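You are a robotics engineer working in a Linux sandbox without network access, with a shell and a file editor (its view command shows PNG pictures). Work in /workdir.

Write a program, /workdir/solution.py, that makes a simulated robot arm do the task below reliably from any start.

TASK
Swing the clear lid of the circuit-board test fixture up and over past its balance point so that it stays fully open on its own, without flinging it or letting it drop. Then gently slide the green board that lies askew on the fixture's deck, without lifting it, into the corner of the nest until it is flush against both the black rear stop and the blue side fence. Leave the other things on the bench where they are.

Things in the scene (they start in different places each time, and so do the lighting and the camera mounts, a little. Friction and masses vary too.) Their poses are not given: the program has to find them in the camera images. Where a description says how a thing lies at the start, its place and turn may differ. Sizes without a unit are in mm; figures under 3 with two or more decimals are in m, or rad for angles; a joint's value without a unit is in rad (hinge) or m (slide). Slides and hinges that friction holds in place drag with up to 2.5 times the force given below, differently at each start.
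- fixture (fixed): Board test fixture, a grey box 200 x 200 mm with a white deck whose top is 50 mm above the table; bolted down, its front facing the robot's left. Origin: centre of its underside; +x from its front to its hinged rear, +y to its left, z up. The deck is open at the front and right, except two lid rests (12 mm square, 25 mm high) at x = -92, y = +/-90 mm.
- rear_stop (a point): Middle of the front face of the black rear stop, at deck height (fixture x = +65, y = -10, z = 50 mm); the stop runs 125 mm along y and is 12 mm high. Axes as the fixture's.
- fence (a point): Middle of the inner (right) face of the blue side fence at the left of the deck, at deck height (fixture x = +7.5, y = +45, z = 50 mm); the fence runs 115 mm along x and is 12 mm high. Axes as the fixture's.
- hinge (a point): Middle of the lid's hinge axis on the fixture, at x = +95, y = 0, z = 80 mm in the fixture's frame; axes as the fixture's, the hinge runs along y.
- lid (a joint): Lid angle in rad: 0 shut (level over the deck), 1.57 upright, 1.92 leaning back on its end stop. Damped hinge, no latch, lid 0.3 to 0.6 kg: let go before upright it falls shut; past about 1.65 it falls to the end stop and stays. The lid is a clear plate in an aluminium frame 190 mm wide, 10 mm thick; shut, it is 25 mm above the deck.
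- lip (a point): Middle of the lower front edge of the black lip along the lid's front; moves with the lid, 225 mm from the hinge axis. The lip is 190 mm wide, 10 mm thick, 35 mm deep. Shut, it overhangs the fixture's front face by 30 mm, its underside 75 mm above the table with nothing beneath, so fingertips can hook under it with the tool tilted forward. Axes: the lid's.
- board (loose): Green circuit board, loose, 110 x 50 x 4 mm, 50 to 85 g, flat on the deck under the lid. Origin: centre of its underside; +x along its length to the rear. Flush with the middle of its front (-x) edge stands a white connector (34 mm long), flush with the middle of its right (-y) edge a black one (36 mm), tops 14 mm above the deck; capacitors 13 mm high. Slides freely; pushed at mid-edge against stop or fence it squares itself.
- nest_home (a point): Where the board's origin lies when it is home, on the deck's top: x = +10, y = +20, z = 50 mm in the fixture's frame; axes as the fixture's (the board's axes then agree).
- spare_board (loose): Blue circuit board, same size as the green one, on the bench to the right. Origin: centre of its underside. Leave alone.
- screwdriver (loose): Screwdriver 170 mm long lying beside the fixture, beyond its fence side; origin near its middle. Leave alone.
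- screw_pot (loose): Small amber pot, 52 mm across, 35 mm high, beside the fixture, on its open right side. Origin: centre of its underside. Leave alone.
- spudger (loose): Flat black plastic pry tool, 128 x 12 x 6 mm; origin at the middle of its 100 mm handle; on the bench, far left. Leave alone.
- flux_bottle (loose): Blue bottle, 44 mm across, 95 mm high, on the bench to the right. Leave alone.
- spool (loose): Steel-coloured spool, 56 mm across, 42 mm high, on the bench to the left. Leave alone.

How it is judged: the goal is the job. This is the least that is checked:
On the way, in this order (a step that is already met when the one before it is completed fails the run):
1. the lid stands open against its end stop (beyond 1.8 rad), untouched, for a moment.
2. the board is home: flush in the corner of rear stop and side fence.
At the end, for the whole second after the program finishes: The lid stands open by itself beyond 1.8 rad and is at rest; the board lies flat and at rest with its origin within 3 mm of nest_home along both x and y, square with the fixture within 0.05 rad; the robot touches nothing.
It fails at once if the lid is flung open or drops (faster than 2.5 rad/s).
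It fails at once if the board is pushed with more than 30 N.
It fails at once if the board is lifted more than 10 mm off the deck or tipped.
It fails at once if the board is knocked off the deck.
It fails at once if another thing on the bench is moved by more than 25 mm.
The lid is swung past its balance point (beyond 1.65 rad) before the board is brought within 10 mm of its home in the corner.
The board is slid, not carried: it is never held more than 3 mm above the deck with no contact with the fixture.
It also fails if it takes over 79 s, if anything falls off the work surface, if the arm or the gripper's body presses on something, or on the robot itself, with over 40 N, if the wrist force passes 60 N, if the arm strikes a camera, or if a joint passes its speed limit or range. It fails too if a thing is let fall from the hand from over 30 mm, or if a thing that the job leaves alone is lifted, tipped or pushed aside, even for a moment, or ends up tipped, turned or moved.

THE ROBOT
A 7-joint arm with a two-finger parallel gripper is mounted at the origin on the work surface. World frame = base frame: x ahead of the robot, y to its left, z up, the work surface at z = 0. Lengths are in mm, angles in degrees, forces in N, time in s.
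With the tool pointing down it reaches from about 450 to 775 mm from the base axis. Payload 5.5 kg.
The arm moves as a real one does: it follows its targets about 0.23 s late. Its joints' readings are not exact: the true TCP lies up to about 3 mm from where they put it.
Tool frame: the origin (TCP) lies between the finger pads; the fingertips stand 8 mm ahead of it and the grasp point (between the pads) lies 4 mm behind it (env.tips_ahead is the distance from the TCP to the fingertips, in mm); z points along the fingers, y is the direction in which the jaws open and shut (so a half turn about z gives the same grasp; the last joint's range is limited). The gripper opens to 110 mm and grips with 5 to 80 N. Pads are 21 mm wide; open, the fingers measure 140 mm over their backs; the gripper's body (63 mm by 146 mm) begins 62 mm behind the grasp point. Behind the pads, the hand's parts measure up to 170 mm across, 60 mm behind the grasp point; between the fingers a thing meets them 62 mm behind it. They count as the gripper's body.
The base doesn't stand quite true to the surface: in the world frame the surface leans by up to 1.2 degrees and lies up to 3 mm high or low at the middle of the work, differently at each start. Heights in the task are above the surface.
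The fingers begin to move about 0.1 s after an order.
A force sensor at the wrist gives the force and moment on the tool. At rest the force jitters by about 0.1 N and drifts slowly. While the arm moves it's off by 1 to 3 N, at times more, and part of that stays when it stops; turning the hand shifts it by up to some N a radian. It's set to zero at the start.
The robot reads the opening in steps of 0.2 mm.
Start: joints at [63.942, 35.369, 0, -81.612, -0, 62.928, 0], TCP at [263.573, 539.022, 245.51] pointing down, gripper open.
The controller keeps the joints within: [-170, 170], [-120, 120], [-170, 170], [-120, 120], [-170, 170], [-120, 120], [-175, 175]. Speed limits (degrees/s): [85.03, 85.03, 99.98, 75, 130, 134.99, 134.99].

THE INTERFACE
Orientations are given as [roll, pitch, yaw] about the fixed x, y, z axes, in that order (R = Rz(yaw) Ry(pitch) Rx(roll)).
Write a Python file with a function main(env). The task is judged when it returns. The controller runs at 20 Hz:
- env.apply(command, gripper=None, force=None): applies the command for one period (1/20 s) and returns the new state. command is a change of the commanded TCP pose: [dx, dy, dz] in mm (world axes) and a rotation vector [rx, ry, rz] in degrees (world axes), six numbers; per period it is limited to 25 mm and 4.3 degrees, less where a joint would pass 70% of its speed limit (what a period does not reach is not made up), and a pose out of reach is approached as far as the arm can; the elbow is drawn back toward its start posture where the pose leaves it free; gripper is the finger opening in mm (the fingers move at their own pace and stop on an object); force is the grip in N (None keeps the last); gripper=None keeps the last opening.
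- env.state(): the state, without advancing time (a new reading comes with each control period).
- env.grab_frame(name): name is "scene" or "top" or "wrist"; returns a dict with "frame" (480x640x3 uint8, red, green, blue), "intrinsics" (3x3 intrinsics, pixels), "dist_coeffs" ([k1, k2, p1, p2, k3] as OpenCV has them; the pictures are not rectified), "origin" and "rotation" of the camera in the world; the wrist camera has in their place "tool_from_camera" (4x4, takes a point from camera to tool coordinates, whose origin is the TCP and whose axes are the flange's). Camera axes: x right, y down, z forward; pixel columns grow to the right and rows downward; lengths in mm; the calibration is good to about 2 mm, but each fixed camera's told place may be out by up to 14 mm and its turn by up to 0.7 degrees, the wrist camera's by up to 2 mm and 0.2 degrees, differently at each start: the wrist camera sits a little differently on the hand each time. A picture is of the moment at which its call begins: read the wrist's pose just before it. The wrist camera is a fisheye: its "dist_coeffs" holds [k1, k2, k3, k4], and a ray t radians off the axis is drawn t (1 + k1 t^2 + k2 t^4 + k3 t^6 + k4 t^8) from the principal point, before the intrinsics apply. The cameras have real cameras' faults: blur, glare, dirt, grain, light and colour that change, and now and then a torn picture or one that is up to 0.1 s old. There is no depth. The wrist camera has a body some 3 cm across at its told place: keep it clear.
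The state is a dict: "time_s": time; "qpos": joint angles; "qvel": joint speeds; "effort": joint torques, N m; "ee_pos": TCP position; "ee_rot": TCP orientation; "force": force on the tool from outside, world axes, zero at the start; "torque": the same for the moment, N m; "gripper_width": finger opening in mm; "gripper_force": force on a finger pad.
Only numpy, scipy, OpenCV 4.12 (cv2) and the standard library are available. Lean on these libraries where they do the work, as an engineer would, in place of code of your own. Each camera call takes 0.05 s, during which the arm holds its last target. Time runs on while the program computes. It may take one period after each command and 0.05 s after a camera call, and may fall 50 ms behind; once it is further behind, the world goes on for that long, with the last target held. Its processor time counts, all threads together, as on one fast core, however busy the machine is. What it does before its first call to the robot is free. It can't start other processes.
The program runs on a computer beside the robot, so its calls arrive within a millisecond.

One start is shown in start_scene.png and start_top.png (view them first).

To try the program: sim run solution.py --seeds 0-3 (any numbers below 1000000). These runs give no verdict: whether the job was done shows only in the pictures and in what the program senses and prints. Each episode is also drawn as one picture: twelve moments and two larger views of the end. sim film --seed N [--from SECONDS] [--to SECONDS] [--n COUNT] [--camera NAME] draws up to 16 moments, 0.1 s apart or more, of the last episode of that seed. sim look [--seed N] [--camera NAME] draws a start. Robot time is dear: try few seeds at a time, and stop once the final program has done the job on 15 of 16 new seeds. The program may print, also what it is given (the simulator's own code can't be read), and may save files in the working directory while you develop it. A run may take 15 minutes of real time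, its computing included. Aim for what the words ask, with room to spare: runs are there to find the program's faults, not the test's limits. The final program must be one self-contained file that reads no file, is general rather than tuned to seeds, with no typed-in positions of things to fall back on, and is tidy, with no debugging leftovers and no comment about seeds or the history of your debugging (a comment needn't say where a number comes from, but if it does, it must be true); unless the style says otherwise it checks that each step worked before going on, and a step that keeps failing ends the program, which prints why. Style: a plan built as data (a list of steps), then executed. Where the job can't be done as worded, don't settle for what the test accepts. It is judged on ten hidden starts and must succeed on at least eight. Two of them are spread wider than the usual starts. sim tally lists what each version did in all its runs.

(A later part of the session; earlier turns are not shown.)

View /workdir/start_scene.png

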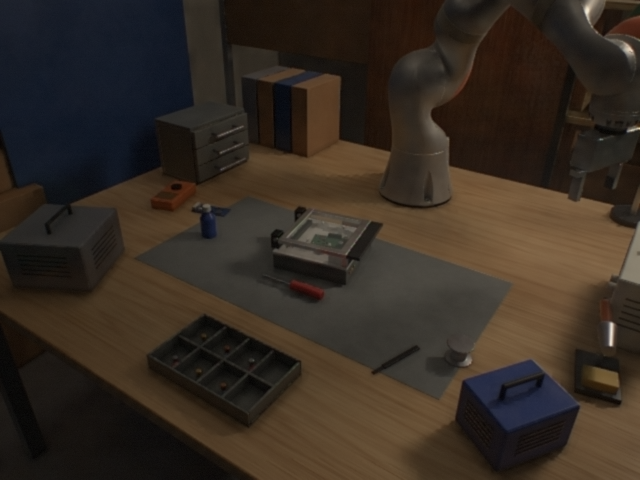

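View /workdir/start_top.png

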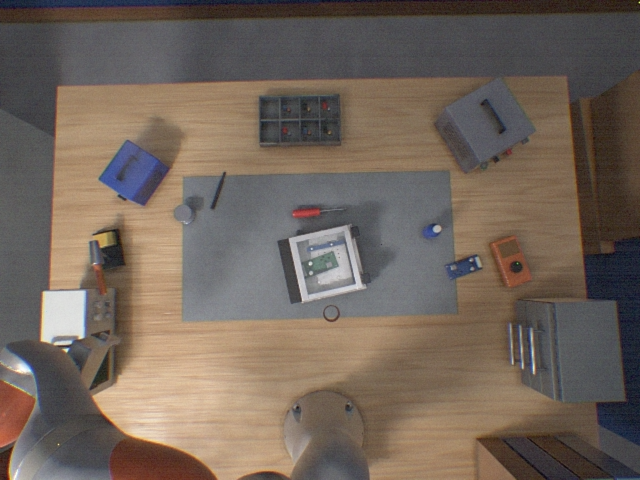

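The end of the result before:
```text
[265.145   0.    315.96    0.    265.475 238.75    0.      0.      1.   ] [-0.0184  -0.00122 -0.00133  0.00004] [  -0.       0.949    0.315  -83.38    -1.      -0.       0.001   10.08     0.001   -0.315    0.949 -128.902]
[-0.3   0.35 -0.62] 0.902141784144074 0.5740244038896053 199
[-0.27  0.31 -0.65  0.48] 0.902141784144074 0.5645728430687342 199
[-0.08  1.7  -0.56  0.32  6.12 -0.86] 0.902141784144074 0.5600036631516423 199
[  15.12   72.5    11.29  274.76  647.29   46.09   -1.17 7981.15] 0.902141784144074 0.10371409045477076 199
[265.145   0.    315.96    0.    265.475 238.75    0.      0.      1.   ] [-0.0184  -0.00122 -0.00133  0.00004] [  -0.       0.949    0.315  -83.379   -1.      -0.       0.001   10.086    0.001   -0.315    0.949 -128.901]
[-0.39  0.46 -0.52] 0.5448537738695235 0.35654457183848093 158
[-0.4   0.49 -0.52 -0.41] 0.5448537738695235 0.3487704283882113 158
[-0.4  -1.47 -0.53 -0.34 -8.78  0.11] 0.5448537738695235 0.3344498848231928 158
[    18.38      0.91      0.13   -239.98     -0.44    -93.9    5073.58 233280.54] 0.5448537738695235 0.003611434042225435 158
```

```bash
cd /workdir; cat > solution.py <<'E'
"""Open the test fixture's lid, then slide the green board into the corner of its nest.

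The lip is caged between the jaws and carried to the end stop, so the lid never swings free.
The board is pushed on its connectors with the shut fingers until the wrist feels the fence or
the stop. Poses come from fitting known edges to the camera pictures. Units: mm, degrees, N, s.
"""
from dataclasses import dataclass
from typing import Callable

import cv2
import numpy as np
from scipy.ndimage import gaussian_filter1d, map_coordinates
from scipy.optimize import least_squares
from scipy.spatial.transform import Rotation, Slerp

cv2.setNumThreads(1)

X, Y, Z = np.eye(3)

# Fixture and board, in the fixture's frame.
DECK_Z = 50.0
RAIL_TOP_Z = 62.0
LID_TOP_Z = 85.0
HINGE = np.array([95.0, 0.0, 80.0])
LID_LENGTH = 225.0
LIP_THICKNESS = 10.0
LID_END_STOP = 110.0
FENCE_FRONT_X = -50.0
HOME = np.array([10.0, 20.0, 0.0])
BOARD_HALF = np.array([55.0, 25.0, 0.0])
BOARD_TOP_Z = 54.0

# Robot.
PERIOD = 0.05
TIME_LIMIT = 79.0
SHOULDER = np.array([0.0, 0.0, 360.0])
WRIST_BEHIND_TCP = 275.5
WRIST_REACH = (430.0, 765.0)
FINGERS_HALF = np.array([15.0, 10.5, 0.0])  # shut fingers, along the fixture's axes
FORCE_LIMIT = 20.0

# Choices.
LIP_DEPTH = 16.0  # how far the lip sits inside the jaws
SWING_END = 106.0
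PUSH_HEIGHT = 5.0  # fingertips above the deck
HOP_HEIGHT = 28.0
TOUCH_FORCE = 3.0
SEAT_FORCE = 4.0
HOME_TOLERANCE = 1.5
SQUARE_TOLERANCE = 1.3


class StepFailed(Exception):
    """A step did not work; it may be tried again."""


# ---------------------------------------------------------------- geometry

def turn(axis, degrees):
    return Rotation.from_rotvec(np.asarray(axis) * degrees, degrees=True)


@dataclass
class Pose:
    """A rigid transform: `a @ b` composes, `a(points)` maps points."""
    pos: np.ndarray
    rot: Rotation

    def __post_init__(self):
        self.pos = np.array(self.pos, float)

    def __call__(self, points):
        return np.asarray(points) @ self.rot.as_matrix().T + self.pos

    def __matmul__(self, other):
        return Pose(self(other.pos), self.rot * other.rot)

    def inv(self):
        return Pose(-self.rot.inv().apply(self.pos), self.rot.inv())

    def shifted(self, offset):
        return Pose(self.pos + offset, self.rot)

    @property
    def yaw(self):
        ahead = self.rot.apply(X)
        return np.degrees(np.arctan2(ahead[1], ahead[0]))


def pose_from_rpy(pos, rpy):
    return Pose(pos, Rotation.from_euler("xyz", rpy, degrees=True))


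def lid_pose(angle):
    """Where the lid at `angle` is, relative to where it lies shut."""
    spin = turn(Y, angle)
    return Pose(HINGE - spin.apply(HINGE), spin)


def tool_rotation(tilt=0.0, lean=0.0):
    """Tool in the fixture's frame: jaws along x, camera on the fence side.

    `tilt` points the fingers toward the rear, `lean` toward the fence side.
    """
    return turn(Y, -tilt) * turn(X, lean) * turn(Z, -90) * turn(X, 180)


def within_reach(poses):
    spans = [np.linalg.norm(pose(-WRIST_BEHIND_TCP * Z) - SHOULDER) for pose in poses]
    return WRIST_REACH[0] <= min(spans) and max(spans) <= WRIST_REACH[1]


def least_lean(poses_for):
    """The smallest sideways lean of the tool that brings all of `poses_for(lean)` within reach."""
    for lean in sorted(range(-30, 31, 3), key=abs):
        if within_reach(poses_for(lean)):
            return lean
    raise StepFailed("the fixture is out of reach")


# ---------------------------------------------------------------- vision

class View:
    """A picture with its camera model, split into brightness and two colour channels."""

    def __init__(self, shot, tool=None):
        self.fisheye = tool is not None
        self.matrix = np.array(shot["intrinsics"], float)
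        self.distortion = np.array(shot["dist_coeffs"], float)
        if self.fisheye:
            mount = np.array(shot["tool_from_camera"])
            self.camera = tool @ Pose(mount[:3, 3], Rotation.from_matrix(mount[:3, :3]))
        else:
            self.camera = pose_from_rpy(shot["origin"], shot["rotation"])
        red, green, blue = cv2.split(cv2.GaussianBlur(shot["frame"].astype(np.float32), (0, 0), 0.8))
        self.channels = {"light": green + 15,
                         "green": 3 * (green - (red + blue) / 2),
                         "blue": 2 * (blue - (red + green) / 2)}

    def project(self, points):
        local = self.camera.inv()(points.reshape(-1, 3))[:, None]
        if self.fisheye:
            rays = local[..., :2] / np.maximum(local[..., 2:], 1e-3)
            pixels = cv2.fisheye.distortPoints(rays, self.matrix, self.distortion)
        else:
            pixels, _ = cv2.projectPoints(local, np.zeros(3), np.zeros(3), self.matrix, self.distortion)
        return pixels.reshape(*points.shape[:-1], 2)

    def sample(self, channel, pixels):
        return map_coordinates(self.channels[channel], [pixels[..., 1], pixels[..., 0]], order=1, mode="nearest")


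@dataclass
class Edge:
    """A straight edge in a thing's frame; `channel` rises on crossing it along `rise`.

    The edge may top a wall of the thing's own colour, `wall` high, that faces along `rise`
    (or against it, if negative). Seen from that side, the outline is the foot of the wall.
    """
    start: tuple
    end: tuple
    rise: np.ndarray
    channel: str = "light"
    wall: float = 0.0

    def points(self, eye, spacing):
        start, end = np.array(self.start, float), np.array(self.end, float)
        points = np.linspace(start, end, max(2, int(np.linalg.norm(end - start) / spacing)))
        if self.wall * ((eye - start) @ self.rise) > 0:
            points[:, 2] -= abs(self.wall)
        return points


def along_x(x0, x1, y, z, *rest):
    return Edge((x0, y, z), (x1, y, z), *rest)


def along_y(y0, y1, x, z, *rest):
    return Edge((x, y0, z), (x, y1, z), *rest)


LIP = [along_y(-92, 92, -130, LID_TOP_Z, -X, "light", 10),
       along_y(-92, 92, -95, LID_TOP_Z, X),
       along_x(-128, -97, 95, LID_TOP_Z, Y, "light", 10),
       along_x(-128, -97, -95, LID_TOP_Z, -Y, "light", 10)]
FENCE = [along_x(-48, 60, 45, RAIL_TOP_Z, Y, "blue", -12),
         along_x(-48, 60, 57, RAIL_TOP_Z, -Y, "blue", -12)]
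DECK = [along_y(-70, -10, 65, RAIL_TOP_Z, -X, "light", 12),
        along_y(-75, 75, -100, DECK_Z, X),
        along_x(-75, 75, 100, DECK_Z, -Y),
        along_x(-75, 75, -100, DECK_Z, Y)]
BOARD = [along_x(-52, 52, 25, BOARD_TOP_Z, -Y, "green", -4),
         along_y(-23, 23, 55, BOARD_TOP_Z, -X, "green", -4),
         along_x(-52, -24, -25, BOARD_TOP_Z, Y, "green", -4),
         along_x(24, 52, -25, BOARD_TOP_Z, Y, "green", -4)]


def search(view, edges, frame, span, yaws, step):
    """Try every shift within `span` of `frame` and every turn in `yaws`; return the best pose and its score."""
    eye = frame.inv()(view.camera.pos)
    height = edges[0].start[2]
    radius = int(max(np.hypot(*end[:2]) for edge in edges for end in (edge.start, edge.end)) / step) + 8
    cells = int(span / step) + radius
    axis = np.arange(-cells, cells + 1) * step
    grid = np.dstack([*np.meshgrid(axis, axis), np.full((axis.size, axis.size), height)])
    pixels = view.project(frame(grid))
    channels = sorted({edge.channel for edge in edges})
    level = cv2.GaussianBlur(view.sample("light", pixels), (0, 0), 2.0)
    slopes = []
    for channel in channels:
        plan = cv2.GaussianBlur(view.sample(channel, pixels), (0, 0), 1.0)
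        slope = np.dstack(np.gradient(plan)[::-1]) / level[..., None]
        slopes.append(slope / (np.linalg.norm(slope, axis=2, keepdims=True) + 0.04))
    slopes = np.dstack(slopes).astype(np.float32)
    best, best_score = None, -np.inf
    for yaw in yaws:
        spin = turn(Z, yaw)
        template = np.zeros((2 * radius + 1, 2 * radius + 1, len(channels), 2), np.float32)
        count = 0
        for edge in edges:
            points = spin.apply(edge.points(spin.inv().apply(eye), step))
            seen = eye + (points - eye) * (height - eye[2]) / (points[:, 2:] - eye[2])
            col, row = np.clip(np.rint(seen[:, :2] / step).astype(int) + radius, 0, 2 * radius).T
            np.add.at(template, (row, col, channels.index(edge.channel)), spin.apply(edge.rise)[:2])
            count += len(points)
        scores = cv2.matchTemplate(slopes, template.reshape(*template.shape[:2], -1), cv2.TM_CCORR) / count
        _, score, _, cell = cv2.minMaxLoc(scores)
        if score > best_score:
            shift = (np.array(cell) - (cells - radius)) * step
            best, best_score = frame @ Pose([*shift, 0], spin), score
    return best, best_score


def find_edges(view, edges, pose, reach):
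    """Look `reach` pixels either side of the edges.

    Returns the model points found, their pixels, the edge normals there and the number of points tried.
    """
    eye = pose.inv()(view.camera.pos)
    offsets = np.arange(-reach - 1, reach + 1.01, 0.5)
    found, tried = [], 0
    for edge in edges:
        points = edge.points(eye, 3.0)
        tried += len(points)
        run = (points[-1] - points[0]) / np.linalg.norm(points[-1] - points[0])
        pixels, ahead, beside = view.project(pose(np.array([points, points + run, points + edge.rise])))
        normals = (ahead - pixels)[:, ::-1] * [1, -1]
        normals *= np.sign(np.sum(normals * (beside - pixels), axis=1, keepdims=True))
        normals /= np.linalg.norm(normals, axis=1, keepdims=True) + 1e-9
        across = pixels[:, None] + offsets[:, None] * normals[:, None]
        profiles = view.sample(edge.channel, across) / view.sample("light", across).mean(axis=1, keepdims=True)
        slopes = 2 * gaussian_filter1d(gaussian_filter1d(profiles, 1.0, axis=1, order=1), 0.7, axis=0)
        peak = slopes[:, 1:-1].argmax(axis=1) + 1
        before, top, after = (slopes[np.arange(len(peak)), peak + k] for k in (-1, 0, 1))
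        good = (top > 0.025) & (top >= before) & (top >= after)
        shift = offsets[peak] + 0.25 * (after - before) / np.maximum(2 * top - before - after, 1e-6)
        found.append((points[good], (pixels + shift[:, None] * normals)[good], normals[good]))
    return (*map(np.concatenate, zip(*found)), tried)


def fit(views, edges, guess, spread):
    """Refine a pose on the edges; return it with the share of the edges that the pictures confirm.

    `spread` is the guess's uncertainty along and about its own x, y and z.
    """
    def moved(q):
        change = q * spread
        return guess @ Pose(change[:3], Rotation.from_rotvec(change[3:], degrees=True))

    def misses(q):
        pose = moved(q)
        return np.concatenate([np.sum((view.project(pose(points)) - pixels) * normals, axis=1)
                               for view, (points, pixels, normals, _) in zip(views, matches) if len(points)])

    def residuals(q, scale):
        miss = misses(q)
        return np.r_[miss / np.sqrt(1 + (miss / scale) ** 2), 3 * q]

    q = np.zeros(6)
    for reach in (6, 3, 2):
        matches = [find_edges(view, edges, moved(q), reach) for view in views]
        if not any(len(match[0]) for match in matches):
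            return guess, 0.0
        q = least_squares(residuals, q, args=(reach / 2,), max_nfev=12).x
    return moved(q), np.sum(np.abs(misses(q)) < 1.5) / sum(match[3] for match in matches)


# ---------------------------------------------------------------- motion

class Arm:
    """Keeps the commanded pose and moves it smoothly, watching the wrist force."""

    def __init__(self, env):
        self.env = env
        self.state = env.state()
        self.target = self.pose

    @property
    def pose(self):
        return pose_from_rpy(self.state["ee_pos"], self.state["ee_rot"])

    @property
    def force(self):
        return np.array(self.state["force"])

    def command(self, pose, opening=None):
        spin = (pose.rot * self.target.rot.inv()).as_rotvec(degrees=True)
        self.state = self.env.apply(np.r_[pose.pos - self.target.pos, spin], gripper=opening, force=15)
        self.target = pose

    def hold(self, seconds, opening=None):
        for _ in range(round(seconds / PERIOD)):
            self.command(self.target, opening)

    def follow(self, path, seconds):
        """Run along `path(s)`, a pose and a jaw opening for s from 0 to 1, easing in and out."""
        limit = max(FORCE_LIMIT, np.linalg.norm(self.force) + 5)
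        for t in np.linspace(0, 1, int(np.ceil(seconds / PERIOD)) + 1)[1:]:
            self.command(*path(t * t * (3 - 2 * t)))
            if np.linalg.norm(self.force) > limit:
                self.command(self.pose)
                raise StepFailed(f"the hand met something unexpected at {self.pose.pos.round()}")

    def move(self, goal, speed=200.0, opening=None):
        start = self.target
        spin = Slerp([0, 1], Rotation.concatenate([start.rot, goal.rot]))
        distance = np.linalg.norm(goal.pos - start.pos)
        angle = np.degrees((goal.rot * start.rot.inv()).magnitude())
        seconds = max(distance / speed, angle / 35, np.sqrt(distance / 130), PERIOD)
        self.follow(lambda s: (Pose(start.pos + s * (goal.pos - start.pos), spin(s)), opening), seconds)

    def arrive(self, goal, speed=200.0, opening=None):
        """Move, come to rest, and make up for any motion that the controller dropped."""
        for _ in range(2):
            self.move(goal, speed, opening)
            for _ in range(20):
                self.hold(PERIOD)
                if np.abs(self.state["qvel"]).max() < 0.7 and np.linalg.norm(self.pose.pos - goal.pos) < 0.4:
                    break
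            error = goal.inv() @ self.pose
            if np.linalg.norm(error.pos) < 1.0 and np.degrees(error.rot.magnitude()) < 0.5:
                return
            self.target = self.pose
        raise StepFailed(f"the arm cannot get to {goal.pos.round()}")

    def advance(self, direction, free, most, threshold):
        """Go along `direction` until `threshold` resists: briskly for `free` mm, then at a creep, up to `most`.

        Returns the TCP position at contact and eases off, or None if nothing was met.
        """
        creep, brisk, ramp = 4.0, 25.0, 60.0
        start, travel, speed = self.target, 0.0, 0.0
        resistance = [-self.force @ direction]
        while travel < most:
            ahead = free - (self.pose.pos - start.pos) @ direction
            speed = min(np.clip(2.0 * ahead, creep, brisk), speed + ramp * PERIOD)
            travel += speed * PERIOD
            self.command(start.shifted(travel * direction))
            resistance.append(-self.force @ direction)
            if resistance[-1] - np.median(resistance[-30:]) > threshold:
                contact = self.pose.pos
                reached = (contact - start.pos) @ direction
                self.command(start.shifted((reached - 1.0) * direction))
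                return contact
        return None

    def look(self, camera="wrist", count=1):
        views = []
        for _ in range(count):
            self.state = self.env.state()
            views.append(View(self.env.grab_frame(camera), self.pose if camera == "wrist" else None))
        return views


# ---------------------------------------------------------------- the job

class Job:
    """What is known of the scene, and the steps that work on it."""

    def __init__(self, env):
        self.arm = Arm(env)
        self.tips_ahead = env.tips_ahead
        self.fixture = None  # in the world
        self.board = None  # in the fixture's frame
        self.hook_y = self.hook_lean = self.push_lean = 0.0
        self.tip_z = DECK_Z  # fingertip height, in the fixture's frame, at which they touch the deck

    def tool(self, tips, tilt=0.0, lean=0.0):
        """The TCP pose that puts the fingertips at `tips` in the fixture's frame."""
        rot = tool_rotation(tilt, lean)
        return self.fixture @ Pose(tips - rot.apply(self.tips_ahead * Z), rot)

    def look_from(self, tips, opening=None):
        lean = least_lean(lambda lean: [self.tool(tips, lean=lean)])
        self.arm.arrive(self.tool(tips, lean=lean), opening=opening)
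        return self.arm.look(count=2)

    # Finding the fixture

    def spot_fixture(self):
        view, = self.arm.look("top")
        work_area = Pose([600, 0, 0], turn(Z, -90))
        self.fixture, score = search(view, LIP + FENCE, work_area, 230, np.arange(-45, 46, 3), 3.0)
        if score < 0.4:
            raise StepFailed(f"no fixture in the top picture (score {score:.2f})")

    def approach_fixture(self):
        """Swing round the base at the start's height, clear of the things on the bench."""
        start = self.arm.target
        bearing = np.degrees(np.arctan2(*self.fixture.pos[1::-1]) - np.arctan2(*start.pos[1::-1]))
        swung = lambda s: Pose(np.zeros(3), turn(Z, 0.8 * bearing * s)) @ start
        self.arm.follow(lambda s: (swung(s), 0), abs(bearing) / 35)

    def measure_fixture(self):
        above = self.look_from([-40, -85, 160])
        guess, _ = search(above[0], LIP + FENCE, self.fixture, 45, np.arange(-6, 6.1, 1.5), 2.0)
        self.fixture = guess
        ahead = self.look_from([-150, -85, 160])
        self.fixture, share = fit(above + ahead, LIP + FENCE, guess, [10, 10, 4, 0.5, 0.5, 3])
        if share < 0.5:
            raise StepFailed(f"only {share:.0%} of the fixture's edges are seen")

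    # The lid

    def cage(self, angle, y, lean):
        """The tool pose that has the lip between the jaws at this lid angle, and the gap the lip fills."""
        skew = 35.0 * (1 - angle / LID_END_STOP)
        tilt = 90.0 - angle - skew
        skew = np.radians(skew)
        deepest = LIP_DEPTH + FINGERS_HALF[1] * abs(np.sin(np.radians(lean)))
        below = LIP_THICKNESS / 2 * np.cos(skew)
        above = LIP_THICKNESS / 2 / np.cos(skew) + deepest * np.tan(skew)
        lip = lid_pose(angle)(HINGE - LID_LENGTH * X + y * Y)
        tips = lip + turn(Y, -tilt).apply([(above - below) / 2, 0, -LIP_DEPTH])
        return self.tool(tips, tilt, lean), above + below

    def hook_lip(self):
        def poses(y, lean):
            swing = [self.cage(angle, y, lean)[0] for angle in np.linspace(0, SWING_END, 7)]
            return [backed_off(swing[0], 40), *swing, backed_off(swing[-1], 50)]

        options = [(y, lean) for lean in sorted(range(-30, 31, 5), key=abs) for y in (0, -45, 45)]
        choice = next((option for option in options if within_reach(poses(*option))), None)
        if choice is None:
            raise StepFailed("the lid's swing is out of reach")
        self.hook_y, self.hook_lean = choice
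        hook, gap = self.cage(0, *choice)
        ready = backed_off(hook, 40)
        self.arm.move(ready.shifted(40 * Z), opening=gap + 28)
        self.arm.arrive(ready)
        self.arm.arrive(hook, speed=45)

    def swing_lid(self):
        def path(s):
            angle = s * SWING_END
            pose, gap = self.cage(angle, self.hook_y, self.hook_lean)
            return pose, gap + np.interp(angle, [0, 25, 70], [28, 12, 6])

        self.arm.follow(path, 6.5)
        self.arm.hold(0.3)

    def release_lid(self):
        """Part the jaws slowly, so that the rear finger lowers the lid onto its end stop."""
        pose, gap = self.cage(SWING_END, self.hook_y, self.hook_lean)
        self.arm.follow(lambda s: (pose, gap + 6 + 50 * s), 1.3)
        self.arm.hold(0.3)
        self.arm.arrive(backed_off(pose, 50))
        self.arm.look(count=2)

    def leave_lid(self):
        lean = least_lean(lambda lean: [self.tool([20, -50, 320], lean=lean)])
        self.arm.move(self.tool([20, -50, 320], lean=lean), opening=0)

    # The board

    def measure_board(self):
        views = self.look_from([-20, -85, 125], opening=110)
        seen, share = fit(views, FENCE + DECK, self.fixture, [4, 4, 3, 0.3, 0.3, 1])
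        if share < 0.4:
            raise StepFailed(f"only {share:.0%} of the deck's edges are seen")
        guess, _ = search(views[0], BOARD, seen, 70, np.arange(-45, 46, 3), 1.5)
        board, share = fit(views, BOARD, guess, [10, 10, 0, 0, 0, 10])
        if share < 0.5:
            raise StepFailed(f"only {share:.0%} of the board's edges are seen")
        self.fixture, self.board = seen, seen.inv() @ board
        print("board", self.board.pos.round(2), round(self.board.yaw, 2))

    def pusher(self, point, height):
        return self.tool([point[0], point[1], self.tip_z + height], lean=self.push_lean)

    def push_start(self, axis):
        """Where the fingers stand clear of the middle of the edge that is pushed along `axis`."""
        skew_margin = 20 * abs(np.tan(np.radians(self.board.yaw)))
        return self.board(-BOARD_HALF * axis) - (FINGERS_HALF + 8 + skew_margin) * axis

    def touch_deck(self):
        spot = self.push_start(Y)
        corners = [[*spot[:2], DECK_Z], [*HOME[:2], DECK_Z]]
        self.push_lean = least_lean(lambda lean: [self.tool(tips, lean=lean) for tips in corners])
        self.arm.move(self.pusher(spot, HOP_HEIGHT), opening=0)
        self.arm.hold(0.4)
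        self.arm.arrive(self.pusher(spot, 10))
        contact = self.arm.advance(self.fixture.rot.apply(-Z), 3, 20, TOUCH_FORCE)
        if contact is None:
            raise StepFailed("the deck is not where it was seen")
        self.tip_z += self.fixture.inv()(contact)[2] - self.fixture.inv()(self.pusher(spot, 0).pos)[2]
        print("tip_z", self.tip_z)
        self.arm.move(self.pusher(spot, PUSH_HEIGHT))

    def push(self, axis):
        """Push the board along `axis` until it is seated, and stand off."""
        start = self.push_start(axis)
        here = self.fixture.inv()(self.arm.target(self.tips_ahead * Z))
        if np.linalg.norm((here - start)[:2]) > 2:
            self.arm.move(self.pusher(here, HOP_HEIGHT), opening=0)
            self.arm.move(self.pusher(start, HOP_HEIGHT))
        self.arm.arrive(self.pusher(start, PUSH_HEIGHT), speed=40)
        direction = self.fixture.rot.apply(axis)
        stroke = (HOME - BOARD_HALF - FINGERS_HALF - start) @ axis
        origin = self.arm.target.pos
        contact = self.arm.advance(direction, stroke - 4, stroke + 10, SEAT_FORCE)
        self.arm.move(self.arm.target.shifted(-5 * direction))
        if contact is None:
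            raise StepFailed("the board met nothing")
        short = stroke - (contact - origin) @ direction
        print("push", axis, "short", round(short, 2), self.arm.state["time_s"])
        self.board = Pose(self.board.pos + ((HOME - self.board.pos) @ axis) * axis, Rotation.identity())

    def check_home(self):
        here = self.fixture.inv()(self.arm.target(self.tips_ahead * Z))
        self.arm.move(self.pusher(here, HOP_HEIGHT))
        self.measure_board()


def backed_off(pose, distance):
    return pose.shifted(pose.rot.apply(-distance * Z))


def main(env):
    job = Job(env)
    for step in [job.spot_fixture, job.approach_fixture, job.measure_fixture, job.hook_lip, job.swing_lid, job.release_lid,
                 job.leave_lid, job.measure_board, job.touch_deck, lambda: job.push(Y), lambda: job.push(X), lambda: job.push(Y), job.check_home]:
        step()
        print(step.__name__, job.arm.state["time_s"], job.fixture.pos.round(1), job.fixture.rot.as_euler("xyz", degrees=True).round(2))
E
cat > harness.txt <<'E'


# ---- development harness
import pickle as _pk
_main=main
class _Env:
    def __init__(s,e): s.e=e; s.tips_ahead=e.tips_ahead; s.log=[]; s.views=[]; s.other=[]
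    def state(s): return s.e.state()
    def apply(s,c,gripper=None,force=None):
        r=s.e.apply(c,gripper=gripper,force=force); s.log.append((np.array(c),gripper,r)); return r
    def grab_frame(s,n):
        st=s.e.state(); f=s.e.grab_frame(n); (s.views if n=='wrist' else s.other).append((st,f)); return f
_fit=fit
def fit(v,e,g,sp):
    p,sh=_fit(v,e,g,sp); print('  fit',len(e),p.pos.round(1),p.rot.as_euler('xyz',degrees=True).round(2),round(sh,2)); return p,sh
_search=search
def search(*a):
    p,sh=_search(*a); print('  search',p.pos.round(1),round(p.yaw,1),round(sh,2)); return p,sh
def main(env):
    np.set_printoptions(suppress=True)
    e=_Env(env)
    try: _main(e)
    finally:
        import zlib
        n='d/r%04d.pkl'%(zlib.crc32(e.other[0][1]['origin'].tobytes())%10000); print(n)
        q=np.array([l[2]['qpos'] for l in e.log] or [np.zeros(7)]); print('q',q.min(0).round(),q.max(0).round())
        _pk.dump(dict(log=e.log,views=e.views,other=e.other),open(n,'wb'))
E
cat solution.py harness.txt > dev.py; sim run dev.py --seeds 1
```

```text
seed 1: stopped at 12.10 s: the program stopped with an error, or used up its computing time (12.1 s, 0.3 s of it while the program computed)
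  peaks (forces smoothed over 0.04 s; joint_speed as a share of its limit): {'wrist_N': 21.58, 'joint_speed': 0.52}
  printed:
    Traceback (most recent call last):
      File "/workdir/dev.py", line 566, in main
        try: _main(e)
             ~~~~~^^^
      File "/workdir/dev.py", line 543, in main
        step()
        ~~~~^^
      File "/workdir/dev.py", line 459, in swing_lid
        self.arm.follow(path, 6.5)
        ~~~~~~~~~~~~~~~^^^^^^^^^^^
      File "/workdir/dev.py", line 322, in follow
        raise StepFailed(f"the hand met something unexpected at {self.pose.pos.round()}")
    program.StepFailed: the hand met something unexpected at [577.  34. 120.]
      search [636. -51.   0.] -75.0 0.67
    spot_fixture 0.0 [636. -51.   0.] [  0.   0. -75.]
    approach_fixture 2.35 [636. -51.   0.] [  0.   0. -75.]
      search [647.  -68.8   0. ] -76.5 0.7
      fit 6 [650.2 -68.2  -3.4] [ -0.32  -0.18 -74.99] 0.85
    measure_fixture 6.5 [650.2 -68.2  -3.4] [ -0.32  -0.18 -74.99]
    hook_lip 10.55 [650.2 -68.2  -3.4] [ -0.32  -0.18 -74.99]
    d/r9334.pkl
    q [  0.  34. -31. -99. -39.  45. -23.] [ 64.  63.  -0. -82.   8.  63.  45.]
seed 1 drawn, picture: /workdir/pics/film_4_1.png
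1 run
```

```bash
cd /workdir; cat > lg.py <<'E'
import pickle,sys,numpy as np
np.set_printoptions(suppress=True,linewidth=170,precision=1)
o=pickle.load(open(f'd/{sys.argv[1]}.pkl','rb'));a,b,k=map(float,sys.argv[2:5])
for c,g,s in o['log'][::int(k)]:
    if a<=s['time_s']<=b: print('%.2f'%s['time_s'],c[:3].round(2),s['ee_pos'],s['force'],s['torque'],g and round(g,1),round(s['gripper_width'],1),round(s['gripper_force'],1))
E
python3 lg.py r9334 9.5 13 1; sim film --seed 1 --from 9 --to 12.1 --n 6 --camera wrist
```

View /workdir/pics/film_4_1.png

```text
9.50 [ 0.7 -1.9 -1.4] [564.1  65.5  99.7] [-1.   1.   0.4] [ 1.1  0.4 -0. ] None 50.0 0.0
9.55 [ 0.8 -2.2 -1.6] [564.5  64.7  99. ] [-0.9  1.3  0.8] [ 1.1  0.4 -0. ] None 50.0 0.0
9.60 [ 0.9 -2.4 -1.8] [564.9  63.5  98.2] [-1.2  1.4  0.9] [ 1.1  0.4 -0. ] None 50.0 0.0
9.65 [ 0.9 -2.5 -1.8] [565.4  62.1  97.1] [-0.9  0.7  0.6] [ 1.1  0.4 -0. ] None 50.0 0.0
9.70 [ 1.  -2.5 -1.9] [566.1  60.4  95.9] [-0.7  0.9  1. ] [ 1.1  0.4 -0. ] None 50.0 0.0
9.75 [ 1.  -2.5 -1.9] [566.8  58.5  94.4] [-1.1  1.   1.1] [ 1.1  0.4 -0. ] None 50.0 0.0
9.80 [ 0.9 -2.5 -1.8] [567.6  56.4  92.9] [-1.   0.5  1.5] [ 1.1  0.4 -0. ] None 50.0 0.0
9.85 [ 0.9 -2.4 -1.8] [568.5  54.1  91.2] [-1.   0.7  0.8] [ 1.1  0.4 -0. ] None 50.0 0.0
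9.90 [ 0.8 -2.2 -1.6] [569.4  51.8  89.5] [-1.1  0.6  0.3] [ 1.1  0.4 -0. ] None 50.0 0.0
9.95 [ 0.7 -1.9 -1.4] [570.3  49.5  87.8] [-1.   0.7  0. ] [ 1.1  0.4 -0. ] None 50.0 0.0
10.00 [ 0.6 -1.6 -1.2] [571.2  47.2  86.1] [-0.5  0.9  0.1] [ 1.1  0.4 -0. ] None 50.0 0.0
10.05 [ 0.5 -1.2 -0.9] [572.   45.   84.5] [-0.1  0.8  0.9] [ 1.1  0.4 -0. ] None 50.0 0.0
10.10 [ 0.3 -0.8 -0.6] [572.7  42.9  82.9] [-0.2  0.6  0.2] [ 1.1  0.4 -0. ] None 50.0 0.0
10.15 [ 0.1 -0.3 -0.2] [573.4  41.1  81.6] [-0.7  0.4  0.9] [ 1.1  0.4 -0. ] None 50.0 0.0
10.20 [0. 0. 0.] [574.   39.5  80.5] [-0.6  0.6  0.7] [ 1.1  0.4 -0. ] None 50.0 0.0
10.25 [0. 0. 0.] [574.4  38.3  79.6] [-0.6  0.4  0.4] [ 1.1  0.4 -0. ] None 50.0 0.0
10.30 [0. 0. 0.] [574.8  37.5  79. ] [-0.3  0.1  0.2] [ 1.1  0.4 -0. ] None 50.0 0.0
10.35 [0. 0. 0.] [574.9  36.9  78.5] [-0.7  0.4  0.4] [ 1.1  0.4 -0. ] None 50.0 0.0
10.40 [0. 0. 0.] [575.1  36.5  78.2] [-0.7  0.7  0.3] [ 1.1  0.4 -0. ] None 50.0 0.0
10.45 [0. 0. 0.] [575.2  36.2  78. ] [-0.8  0.7  0.6] [ 1.1  0.4 -0. ] None 50.0 0.0
10.50 [0. 0. 0.] [575.3  36.   77.9] [-0.7  0.7  0.4] [ 1.1  0.4 -0. ] None 50.0 0.0
10.55 [0. 0. 0.] [575.4  35.9  77.7] [-0.8  0.7  0.4] [ 1.1  0.4 -0. ] None 50.0 0.0
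10.60 [0.  0.  0.1] [575.4  35.8  77.7] [-0.7  0.7  0.4] [ 1.1  0.4 -0. ] 50.0 50.0 0.0
10.65 [0.  0.  0.2] [575.5  35.8  77.7] [-0.8  0.8  0.5] [ 1.1  0.4 -0. ] 50.0 50.0 0.0
10.70 [0.  0.  0.3] [575.4  35.8  77.6] [-0.8  0.8  0.5] [ 1.1  0.4 -0. ] 49.9 50.0 0.0
10.75 [0.  0.  0.5] [575.4  35.7  77.7] [-0.8  0.9  0.3] [ 1.1  0.4 -0. ] 49.8 50.0 0.0
10.80 [0.  0.  0.6] [575.4  35.7  77.8] [-1.   1.   0.3] [ 1.1  0.4 -0. ] 49.7 50.0 0.0
10.85 [0.  0.  0.7] [575.5  35.7  78.1] [-1.   1.1  0.5] [ 1.1  0.4 -0. ] 49.5 50.0 0.0
10.90 [0.  0.  0.9] [575.5  35.7  78.4] [-0.7  0.9  0.5] [ 1.1  0.4 -0. ] 49.3 49.7 0.0
10.95 [ 0. -0.  1.] [575.5  35.7  78.8] [-0.7  1.1  0.5] [ 1.1  0.4 -0. ] 49.1 49.5 0.0
11.00 [ 0.  -0.   1.1] [575.5  35.7  79.4] [-0.9  0.5  0.3] [ 1.1  0.4 -0. ] 48.9 49.5 0.0
11.05 [ 0.  -0.   1.2] [575.5  35.7  80.1] [-1.1  0.9  0.5] [ 1.1  0.4 -0. ] 48.6 49.3 0.0
11.10 [ 0.  -0.   1.4] [575.4  35.7  80.9] [-1.   0.8  0.3] [ 1.1  0.4 -0. ] 48.4 49.1 0.0
11.15 [ 0.  -0.   1.5] [575.5  35.7  81.8] [-0.7  0.8 -0.1] [ 1.1  0.4 -0. ] 48.0 48.8 0.0
11.20 [ 0.  -0.1  1.6] [575.5  35.7  82.9] [-1.   0.8  0.4] [ 1.1  0.4 -0. ] 47.7 48.4 0.0
11.25 [ 0.  -0.1  1.7] [575.5  35.7  84.1] [-0.7  0.8  0.4] [ 1.1  0.4 -0. ] 47.4 48.2 0.0
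11.30 [ 0.  -0.1  1.8] [575.5  35.6  85.4] [-1.2  0.9  0.2] [ 1.1  0.4 -0. ] 47.0 47.9 0.0
11.35 [ 0.  -0.1  1.9] [575.5  35.6  86.8] [-0.6  1.3  0.1] [ 1.1  0.4 -0. ] 46.6 47.5 0.0
11.40 [ 0.1 -0.1  2. ] [575.5  35.5  88.3] [-0.5  0.6 -0.4] [ 1.1  0.4 -0. ] 46.1 47.3 0.0
11.45 [ 0.1 -0.2  2.1] [575.6  35.5  90. ] [-0.8  0.4 -0.1] [ 1.1  0.4 -0. ] 45.7 46.8 0.0
11.50 [ 0.1 -0.2  2.2] [575.6  35.4  91.7] [-1.   0.5 -0.1] [ 1.1  0.4 -0. ] 45.2 46.4 0.0
11.55 [ 0.1 -0.2  2.3] [575.7  35.3  93.6] [-0.7 -0.4 -1.3] [ 1.4  0.5 -0.1] 44.8 45.9 1.1
11.60 [ 0.1 -0.3  2.4] [575.7  35.2  95.4] [-1.3  1.7 -2.6] [1.6 0.5 0. ] 44.2 45.5 1.2
11.65 [ 0.1 -0.3  2.5] [575.8  35.2  97.5] [-1.3  2.4 -2.4] [1.8 0.6 0.1] 43.7 45.0 1.7
11.70 [ 0.1 -0.3  2.6] [575.8  35.1  99.6] [-2.2  4.6 -3.1] [2.  0.7 0. ] 43.2 44.6 2.3
11.75 [ 0.1 -0.4  2.7] [575.9  35.1 101.8] [-2.7  6.4 -2.2] [2.3 0.8 0. ] 42.6 44.1 2.9
11.80 [ 0.1 -0.4  2.8] [576.   34.9 104.1] [-3.3  8.8 -2.1] [2.5 0.9 0. ] 42.0 43.5 3.5
11.85 [ 0.1 -0.5  2.8] [576.1  34.8 106.5] [-4.7 10.2 -1.3] [2.7 1.  0. ] 41.4 43.0 4.1
11.90 [ 0.2 -0.5  2.9] [576.2  34.6 109. ] [-5.3 12.7 -0.9] [3.  1.1 0. ] 40.8 42.3 4.7
11.95 [ 0.2 -0.6  3. ] [576.4  34.4 111.6] [-5.7 14.2 -1. ] [3.3 1.3 0. ] 40.2 41.9 5.4
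12.00 [ 0.2 -0.7  3.1] [576.5  34.2 114.2] [-6.4 16.1 -1.4] [3.5 1.4 0. ] 39.5 41.2 6.1
12.05 [ 0.2 -0.7  3.1] [576.7  33.9 117. ] [-7.7 19.1 -0.6] [ 3.8  1.5 -0. ] 38.9 40.8 6.9
12.10 [ -0.6   4.  -13.6] [576.8  33.5 119.8] [-9.1 22.5 -0.3] [ 4.2  1.7 -0.1] None 40.1 7.8
picture: /workdir/pics/part_0_1.png
```

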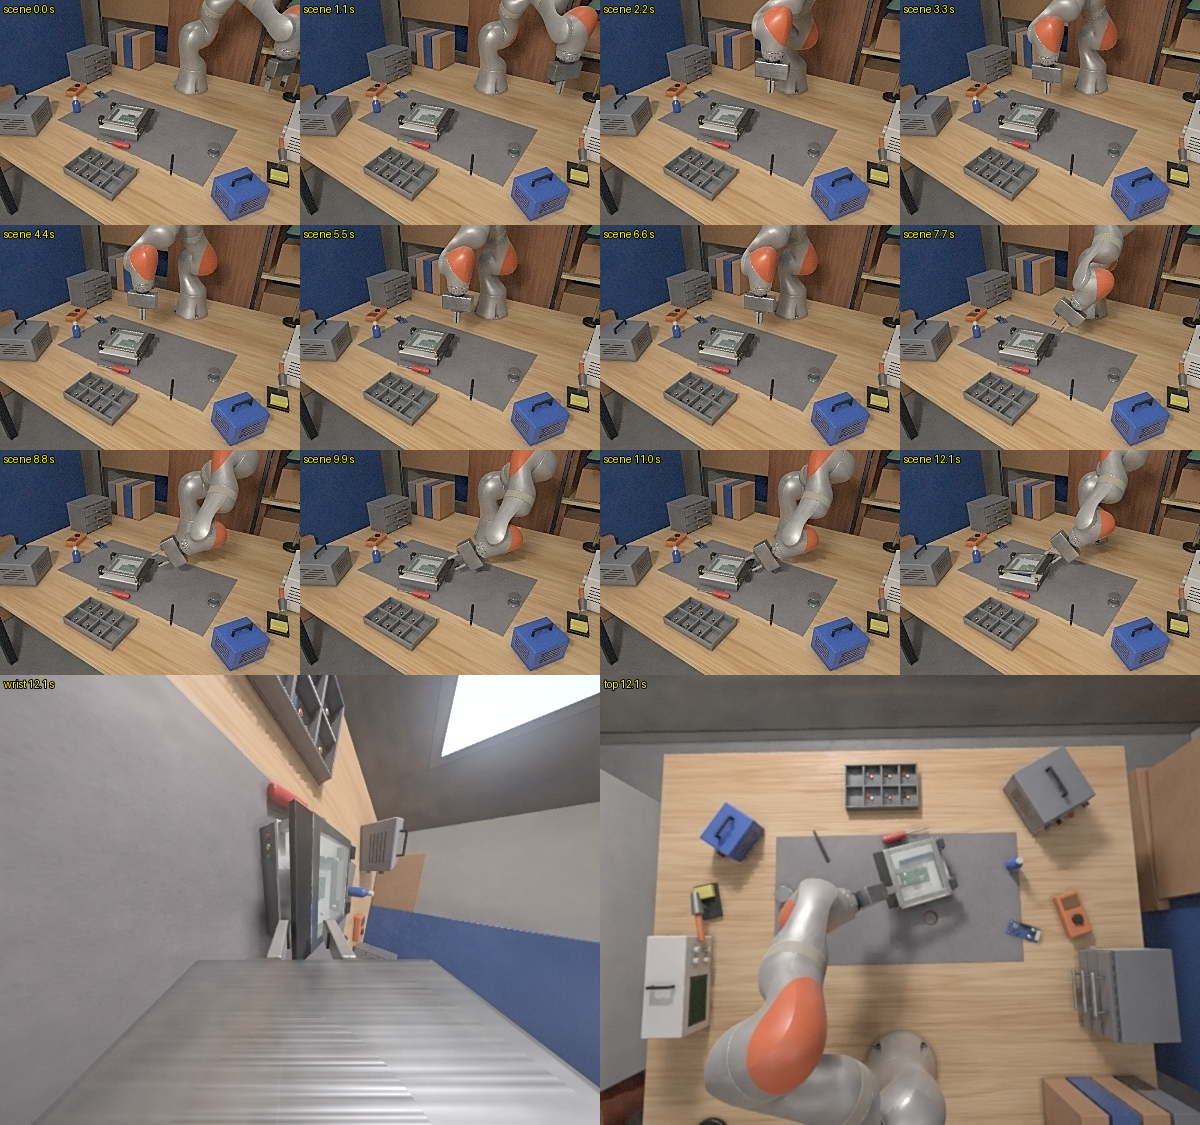

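```bash
cd /workdir; python3 - <<'E'
s=open('solution.py').read()
a=s.index("    def cage(self"); b=s.index("    def leave_lid")
s=s[:a]+'''    def cage(self, angle, y, lean):
        """The tool pose and jaw opening that carry the lip on the lower pad at this lid angle.

        The pads grip too well to slide under the lip while they slant against the lid. So the
        slant dies away early, the fingers draw back meanwhile, and only then do the jaws narrow.
        """
        fade = np.exp(-(angle - SWING_START) / HOOK_SLANT)
        tilt = 90.0 - angle - HOOK_SLANT * fade
        depth = LIP_DEPTH + 6.0 * fade
        opening = np.interp(angle, [35, 80], [48, LIP_THICKNESS + 7])
        lip = lid_pose(angle)(HINGE + [-LID_LENGTH, y, -LIP_THICKNESS / 2])
        tips = lip + turn(Y, -tilt).apply([opening / 2, 0, -depth])
        return self.tool(tips, tilt, lean), opening

    def hook_lip(self):
        def poses(y, lean):
            swing = [self.cage(angle, y, lean)[0] for angle in np.linspace(SWING_START, SWING_END, 9)]
            return [backed_off(swing[0], 40), *swing, backed_off(swing[-1], 50)]

        options = [(y, lean) for lean in sorted(range(-30, 31, 5), key=abs) for y in (0, -45, 45)]
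        choice = next((option for option in options if within_reach(poses(*option))), None)
        if choice is None:
            raise StepFailed("the lid's swing is out of reach")
        self.hook_y, self.hook_lean = choice
        hook, opening = self.cage(SWING_START, *choice)
        ready = backed_off(hook, 40)
        self.arm.move(ready.shifted(40 * Z), opening=opening)
        self.arm.move(ready)
        self.arm.arrive(hook, speed=45)

    def swing_lid(self):
        self.arm.follow(lambda s: self.cage(SWING_START + s * (SWING_END - SWING_START), self.hook_y, self.hook_lean), 6.5)
        self.arm.hold(0.3)

    def release_lid(self):
        """Part the jaws slowly, so that the rear finger lowers the lid onto its end stop."""
        pose, opening = self.cage(SWING_END, self.hook_y, self.hook_lean)
        self.arm.follow(lambda s: (pose, opening + 60 * s), 1.5)
        self.arm.hold(0.3)
        self.arm.arrive(backed_off(pose, 50))
        self.arm.look(count=2)

'''+s[b:]
s=s.replace('''LIP_DEPTH = 16.0  # how far the lip sits inside the jaws
SWING_END = 106.0''','''LIP_DEPTH = 14.0  # how far the lip sits inside the jaws
HOOK_SLANT = 30.0  # between the fingers and the lid at first, to keep the hand off the table
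SWING_START = -3.0
SWING_END = 105.0''')
open('solution.py','w').write(s)
E
cat solution.py harness.txt > dev.py; sim run dev.py --seeds 1; python3 lg.py r9334 9.5 22 4
```

```text
seed 1: ran (44.29 s, 0.54 s of it while the program computed)
  peaks (forces smoothed over 0.04 s; joint_speed as a share of its limit): {'wrist_N': 11.1, 'joint_speed': 0.5}
  printed:
      search [636. -51.   0.] -75.0 0.67
    spot_fixture 0.0 [636. -51.   0.] [  0.   0. -75.]
    approach_fixture 2.35 [636. -51.   0.] [  0.   0. -75.]
      search [647.  -68.8   0. ] -76.5 0.7
      fit 6 [650.2 -68.2  -3.4] [ -0.32  -0.18 -74.99] 0.85
    measure_fixture 6.5 [650.2 -68.2  -3.4] [ -0.32  -0.18 -74.99]
    hook_lip 10.3 [650.2 -68.2  -3.4] [ -0.32  -0.18 -74.99]
    swing_lid 17.1 [650.2 -68.2  -3.4] [ -0.32  -0.18 -74.99]
    release_lid 20.1 [650.2 -68.2  -3.4] [ -0.32  -0.18 -74.99]
    leave_lid 21.25 [650.2 -68.2  -3.4] [ -0.32  -0.18 -74.99]
      fit 6 [649.9 -67.7  -2.3] [ -0.5   -0.09 -75.08] 0.85
      search [635.8 -49.7  -2.2] -78.1 0.65
      fit 4 [635.8 -48.9  -2.2] [ -0.5   -0.11 -77.36] 0.76
    board [-21.83  -8.74  -0.  ] -2.29
    measure_board 23.1 [649.9 -67.7  -2.3] [ -0.5   -0.09 -75.08]
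    tip_z 50.20423442455737
    touch_deck 28.0167 [649.9 -67.7  -2.3] [ -0.5   -0.09 -75.08]
    push [0. 1. 0.] short 2.06 31.0667
    <lambda> 31.0667 [649.9 -67.7  -2.3] [ -0.5   -0.09 -75.08]
    push [1. 0. 0.] short -0.95 36.9167
    <lambda> 36.9167 [649.9 -67.7  -2.3] [ -0.5   -0.09 -75.08]
    push [0. 1. 0.] short 1.79 41.0167
    <lambda> 41.0167 [649.9 -67.7  -2.3] [ -0.5   -0.09 -75.08]
      fit 6 [649.8 -67.7  -2.3] [ -0.63   0.   -75.05] 0.87
      search [671.4 -72.9  -2.5] -75.0 0.77
      fit 4 [671.9 -72.   -2.5] [ -0.63   0.   -75.31] 0.98
    board [ 9.85 20.19 -0.  ] -0.26
    check_home 42.8167 [649.8 -67.7  -2.3] [ -0.63   0.   -75.05]
    d/r9334.pkl
    q [-29.  31. -33. -99. -42.  43. -40.] [ 64.  69.   7. -45.  12.  92.  49.]
seed 1 drawn, picture: /workdir/pics/film_5_1.png
1 run
9.60 [ 1.  -2.6 -1.4] [571.   44.5  86.6] [-1.2  1.5  0.8] [ 1.2  0.5 -0. ] None 47.9 0.0
9.80 [ 0.5 -1.3 -0.7] [574.8  34.5  81.2] [-1.   0.3  1.2] [ 1.2  0.5 -0. ] None 47.9 0.0
10.00 [0. 0. 0.] [577.4  27.4  77.3] [-0.6  0.7  0. ] [ 1.2  0.5 -0. ] None 47.9 0.0
10.20 [0. 0. 0.] [578.2  25.   76. ] [-0.7  0.7  0.6] [ 1.2  0.5 -0. ] None 47.9 0.0
10.40 [-0.   0.   0.2] [578.4  24.6  75.7] [-0.8  0.9  0.3] [ 1.2  0.5 -0. ] 48.0 47.9 0.0
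10.60 [-0.   0.1  0.8] [578.4  24.5  76.3] [-0.6  0.8  0.2] [ 1.2  0.5 -0. ] 48.0 47.9 0.0
10.80 [-0.   0.1  1.4] [578.4  24.8  78.5] [-1.1  1.1  0.1] [ 1.3  0.5 -0. ] 48.0 47.9 0.0
11.00 [-0.   0.1  1.8] [578.3  25.1  82.8] [-0.9  0.5  0.2] [ 1.3  0.5 -0. ] 48.0 47.9 0.0
11.20 [0.  0.  2.3] [578.2  25.5  89.2] [-0.9  0.5 -2.4] [ 1.5  0.6 -0. ] 48.0 47.9 0.8
11.40 [ 0.  -0.1  2.7] [578.2  25.8  97.4] [ 0.   0.1 -3.1] [1.5 0.5 0. ] 48.0 47.9 1.0
11.60 [ 0.1 -0.3  3. ] [578.4  25.6 107.3] [-0.7  0.4 -2.7] [1.6 0.5 0. ] 48.0 47.9 1.0
11.80 [ 0.2 -0.6  3.3] [578.7  24.8 118.8] [ 0.2  0.8 -2.6] [1.6 0.5 0.1] 48.0 47.9 1.0
12.00 [ 0.2 -0.9  3.5] [579.3  23.1 131.5] [ 0.9  0.  -3. ] [1.6 0.5 0.1] 48.0 47.9 1.1
12.20 [ 0.3 -1.2  3.7] [580.2  20.2 145.2] [ 0.2  1.3 -2.1] [1.6 0.5 0.1] 48.0 47.9 1.1
12.40 [ 0.5 -1.6  3.8] [581.4  16.1 159.6] [ 0.7  0.7 -1.9] [1.6 0.4 0.2] 48.0 47.9 1.1
12.60 [ 0.6 -2.   3.8] [582.9  10.5 174.5] [ 0.6  2.1 -1.9] [1.6 0.4 0.2] 48.0 47.9 1.1
12.80 [ 0.7 -2.4  3.7] [585.    3.3 189.5] [ 1.   1.8 -2. ] [1.5 0.3 0.3] 48.0 47.9 1.1
13.00 [ 0.7 -2.5  3.3] [587.4  -5.3 204.3] [ 0.8  1.4 -1.1] [1.5 0.3 0.2] 46.3 47.9 1.1
13.20 [ 0.8 -2.8  3.1] [590.1 -15.1 218.1] [ 0.8  2.8 -0.7] [1.5 0.2 0.2] 43.0 45.0 1.1
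13.40 [ 0.8 -3.1  2.9] [593.  -25.9 230.9] [ 0.7  2.3 -1.4] [1.4 0.2 0.2] 39.6 41.7 1.0
13.60 [ 0.9 -3.3  2.6] [596.2 -37.8 242.7] [ 0.4  1.8 -1.2] [1.3 0.2 0.2] 36.1 38.3 1.0
13.80 [ 1.  -3.5  2.3] [599.7 -50.7 253.5] [ 0.8  1.4 -1. ] [1.2 0.1 0.2] 32.7 34.9 0.9
14.00 [ 1.  -3.6  1.9] [603.4 -64.4 263.2] [ 0.3  1.7 -0.5] [1.  0.1 0.1] 29.3 31.4 0.8
14.20 [ 1.  -3.7  1.6] [607.2 -78.8 271.6] [0.6 1.7 0.7] [0.9 0.1 0.1] 26.0 28.0 0.7
14.40 [ 1.  -3.7  1.3] [611.2 -93.5 278.7] [0.1 1.8 0.3] [0.7 0.1 0.1] 22.7 24.9 0.6
14.60 [ 1.  -3.6  0.9] [ 615.2 -108.3  284.5] [ 0.4  1.8 -0.6] [0.6 0.1 0. ] 19.6 21.5 0.5
14.80 [ 1.  -3.7  0.7] [ 619.2 -123.   288.9] [ 0.4  0.8 -0.2] [0.5 0.1 0. ] 17.0 18.4 0.4
15.00 [ 1.  -3.7  0.4] [ 623.2 -137.7  292.1] [0.2 0.2 0.7] [0.3 0.1 0. ] 17.0 17.0 0.3
15.20 [ 0.9 -3.5  0.1] [ 627.3 -152.5  294.2] [-0.6  0.  -0.9] [0.2 0.1 0. ] 17.0 17.0 0.2
15.40 [ 0.8 -3.1 -0.1] [ 631.1 -166.7  295.2] [0.  0.2 0.5] [0.1 0.1 0. ] 17.0 17.0 0.2
15.60 [ 0.8 -2.8 -0.3] [ 634.7 -179.8  295.1] [-1.  -0.2 -0.1] [-0.1  0.1  0. ] 17.0 17.0 0.1
15.80 [ 0.7 -2.4 -0.4] [ 637.9 -191.6  294.4] [-0.6 -0.2 -0.8] [-0.2  0.1  0. ] 17.0 17.0 0.0
16.00 [ 0.5 -2.  -0.4] [ 640.7 -202.1  293.2] [-0.3 -0.9  0.1] [-0.2  0.   0. ] 17.0 17.0 0.0
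16.20 [ 0.4 -1.6 -0.4] [ 643.  -210.9  291.7] [-1.1 -0.3 -0.3] [-0.4  0.   0. ] 17.0 17.0 0.2
16.40 [ 0.3 -1.1 -0.3] [ 644.8 -218.   290.3] [-0.2 -0.4 -0.5] [-0.4 -0.  -0. ] 17.0 17.0 0.2
16.60 [ 0.2 -0.6 -0.2] [ 646.2 -223.3  289. ] [-0.2 -0.6 -0.8] [-0.5 -0.1 -0. ] 17.0 17.0 0.2
16.80 [ 0.  -0.1 -0. ] [ 647.  -226.6  288.1] [ 0.  -0.7 -0.6] [-0.5 -0.1 -0. ] 17.0 17.0 0.3
17.00 [0. 0. 0.] [ 647.4 -228.   287.8] [-0.3 -0.6 -0.6] [-0.5 -0.1 -0. ] None 17.0 0.3
17.20 [0. 0. 0.] [ 647.5 -228.3  287.7] [-0.3 -0.5 -0.9] [-0.5 -0.1 -0. ] 17.8 17.0 0.3
17.40 [0. 0. 0.] [ 647.5 -228.4  287.7] [-0.5 -0.5 -0.8] [-0.5 -0.   0. ] 23.2 19.3 0.3
17.60 [0. 0. 0.] [ 647.5 -228.4  287.7] [-0.6 -0.7 -1. ] [-0.5 -0.   0. ] 32.6 26.4 0.3
17.80 [0. 0. 0.] [ 647.5 -228.4  287.7] [-1.  -0.4 -1.2] [-0.5 -0.   0. ] 44.0 36.7 0.4
18.00 [0. 0. 0.] [ 647.5 -228.4  287.7] [-1.   0.  -0.3] [-0.4  0.   0. ] 55.9 48.4 0.0
18.20 [0. 0. 0.] [ 647.5 -228.4  287.7] [-0.7 -0.1 -0.1] [-0.4  0.   0. ] 66.5 60.0 0.0
18.40 [0. 0. 0.] [ 647.5 -228.4  287.7] [-0.6 -0.1 -0.3] [-0.4  0.   0. ] 74.1 69.7 0.0
18.60 [0. 0. 0.] [ 647.5 -228.3  287.7] [-0.8 -0.  -0.2] [-0.4  0.   0. ] 77.0 75.7 0.0
18.80 [0. 0. 0.] [ 647.5 -228.3  287.7] [-0.7 -0.1 -0.2] [-0.4 -0.   0. ] None 77.1 0.0
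19.00 [-0.  -0.7  2.2] [ 647.5 -228.4  287.8] [-0.8  0.  -0.4] [-0.4 -0.   0. ] None 77.1 0.0
19.20 [-0.1 -1.6  5.4] [ 647.4 -229.8  292.6] [-1.  -0.3 -1. ] [-0.4  0.   0. ] None 77.1 0.0
19.40 [-0.  -1.3  4.3] [ 647.4 -234.4  308.2] [-0.1 -1.  -0.7] [-0.4 -0.   0. ] None 77.1 0.0
19.60 [0. 0. 0.] [ 647.3 -239.5  325.7] [-0.9 -0.7  0.8] [-0.4 -0.   0. ] None 77.1 0.0
19.80 [0. 0. 0.] [ 647.1 -241.7  333.5] [-0.3 -0.8 -0. ] [-0.4 -0.   0. ] None 77.1 0.0
20.00 [0. 0. 0.] [ 647.  -242.3  335.3] [-0.7 -0.3 -0.3] [-0.4 -0.   0. ] None 77.1 0.0
20.30 [-1.1  3.9 -0.3] [ 646.9 -242.   335.6] [-0.6 -1.  -0.6] [-0.5 -0.   0. ] 0 67.9 0.0
20.50 [-2.2  8.1 -0.6] [ 644.6 -233.1  334.9] [-0.2 -1.3 -0.5] [-0.5 -0.   0. ] 0 4.5 0.0
20.70 [-2.6  9.8 -0.7] [ 638.7 -208.4  333.2] [ 0.5 -1.   0.5] [-0.4 -0.   0. ] 0 0.4 0.0
20.90 [-2.4  8.8 -0.7] [ 629.7 -173.4  330.6] [-1.5 -2.3 -0.7] [-0.2 -0.   0. ] 0 0.4 0.0
21.10 [-1.4  5.2 -0.4] [ 619.9 -137.7  327.9] [-0.6  0.6 -0.1] [-0.1 -0.   0. ] 0 0.4 0.0
21.30 [-0.2  0.1 -0.9] [ 612.5 -111.6  325.9] [-0.5  1.2  0.1] [ 0.  0. -0.] 110 0.4 0.0
21.50 [-1.6  1.  -6.9] [ 608.8 -101.2  322. ] [-0.9  0.2  0.7] [ 0. -0.  0.] 110 45.9 0.0
21.70 [ -2.4   1.5 -10.5] [604.1 -96.4 303.5] [-0.2 -0.3  1.8] [ 0. -0.  0.] 110 107.3 0.0
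21.90 [ -2.7   1.7 -11.7] [596.4 -91.  269. ] [-1.8 -1.2  0.9] [ 0. -0.  0.] 110 110.0 0.0
```

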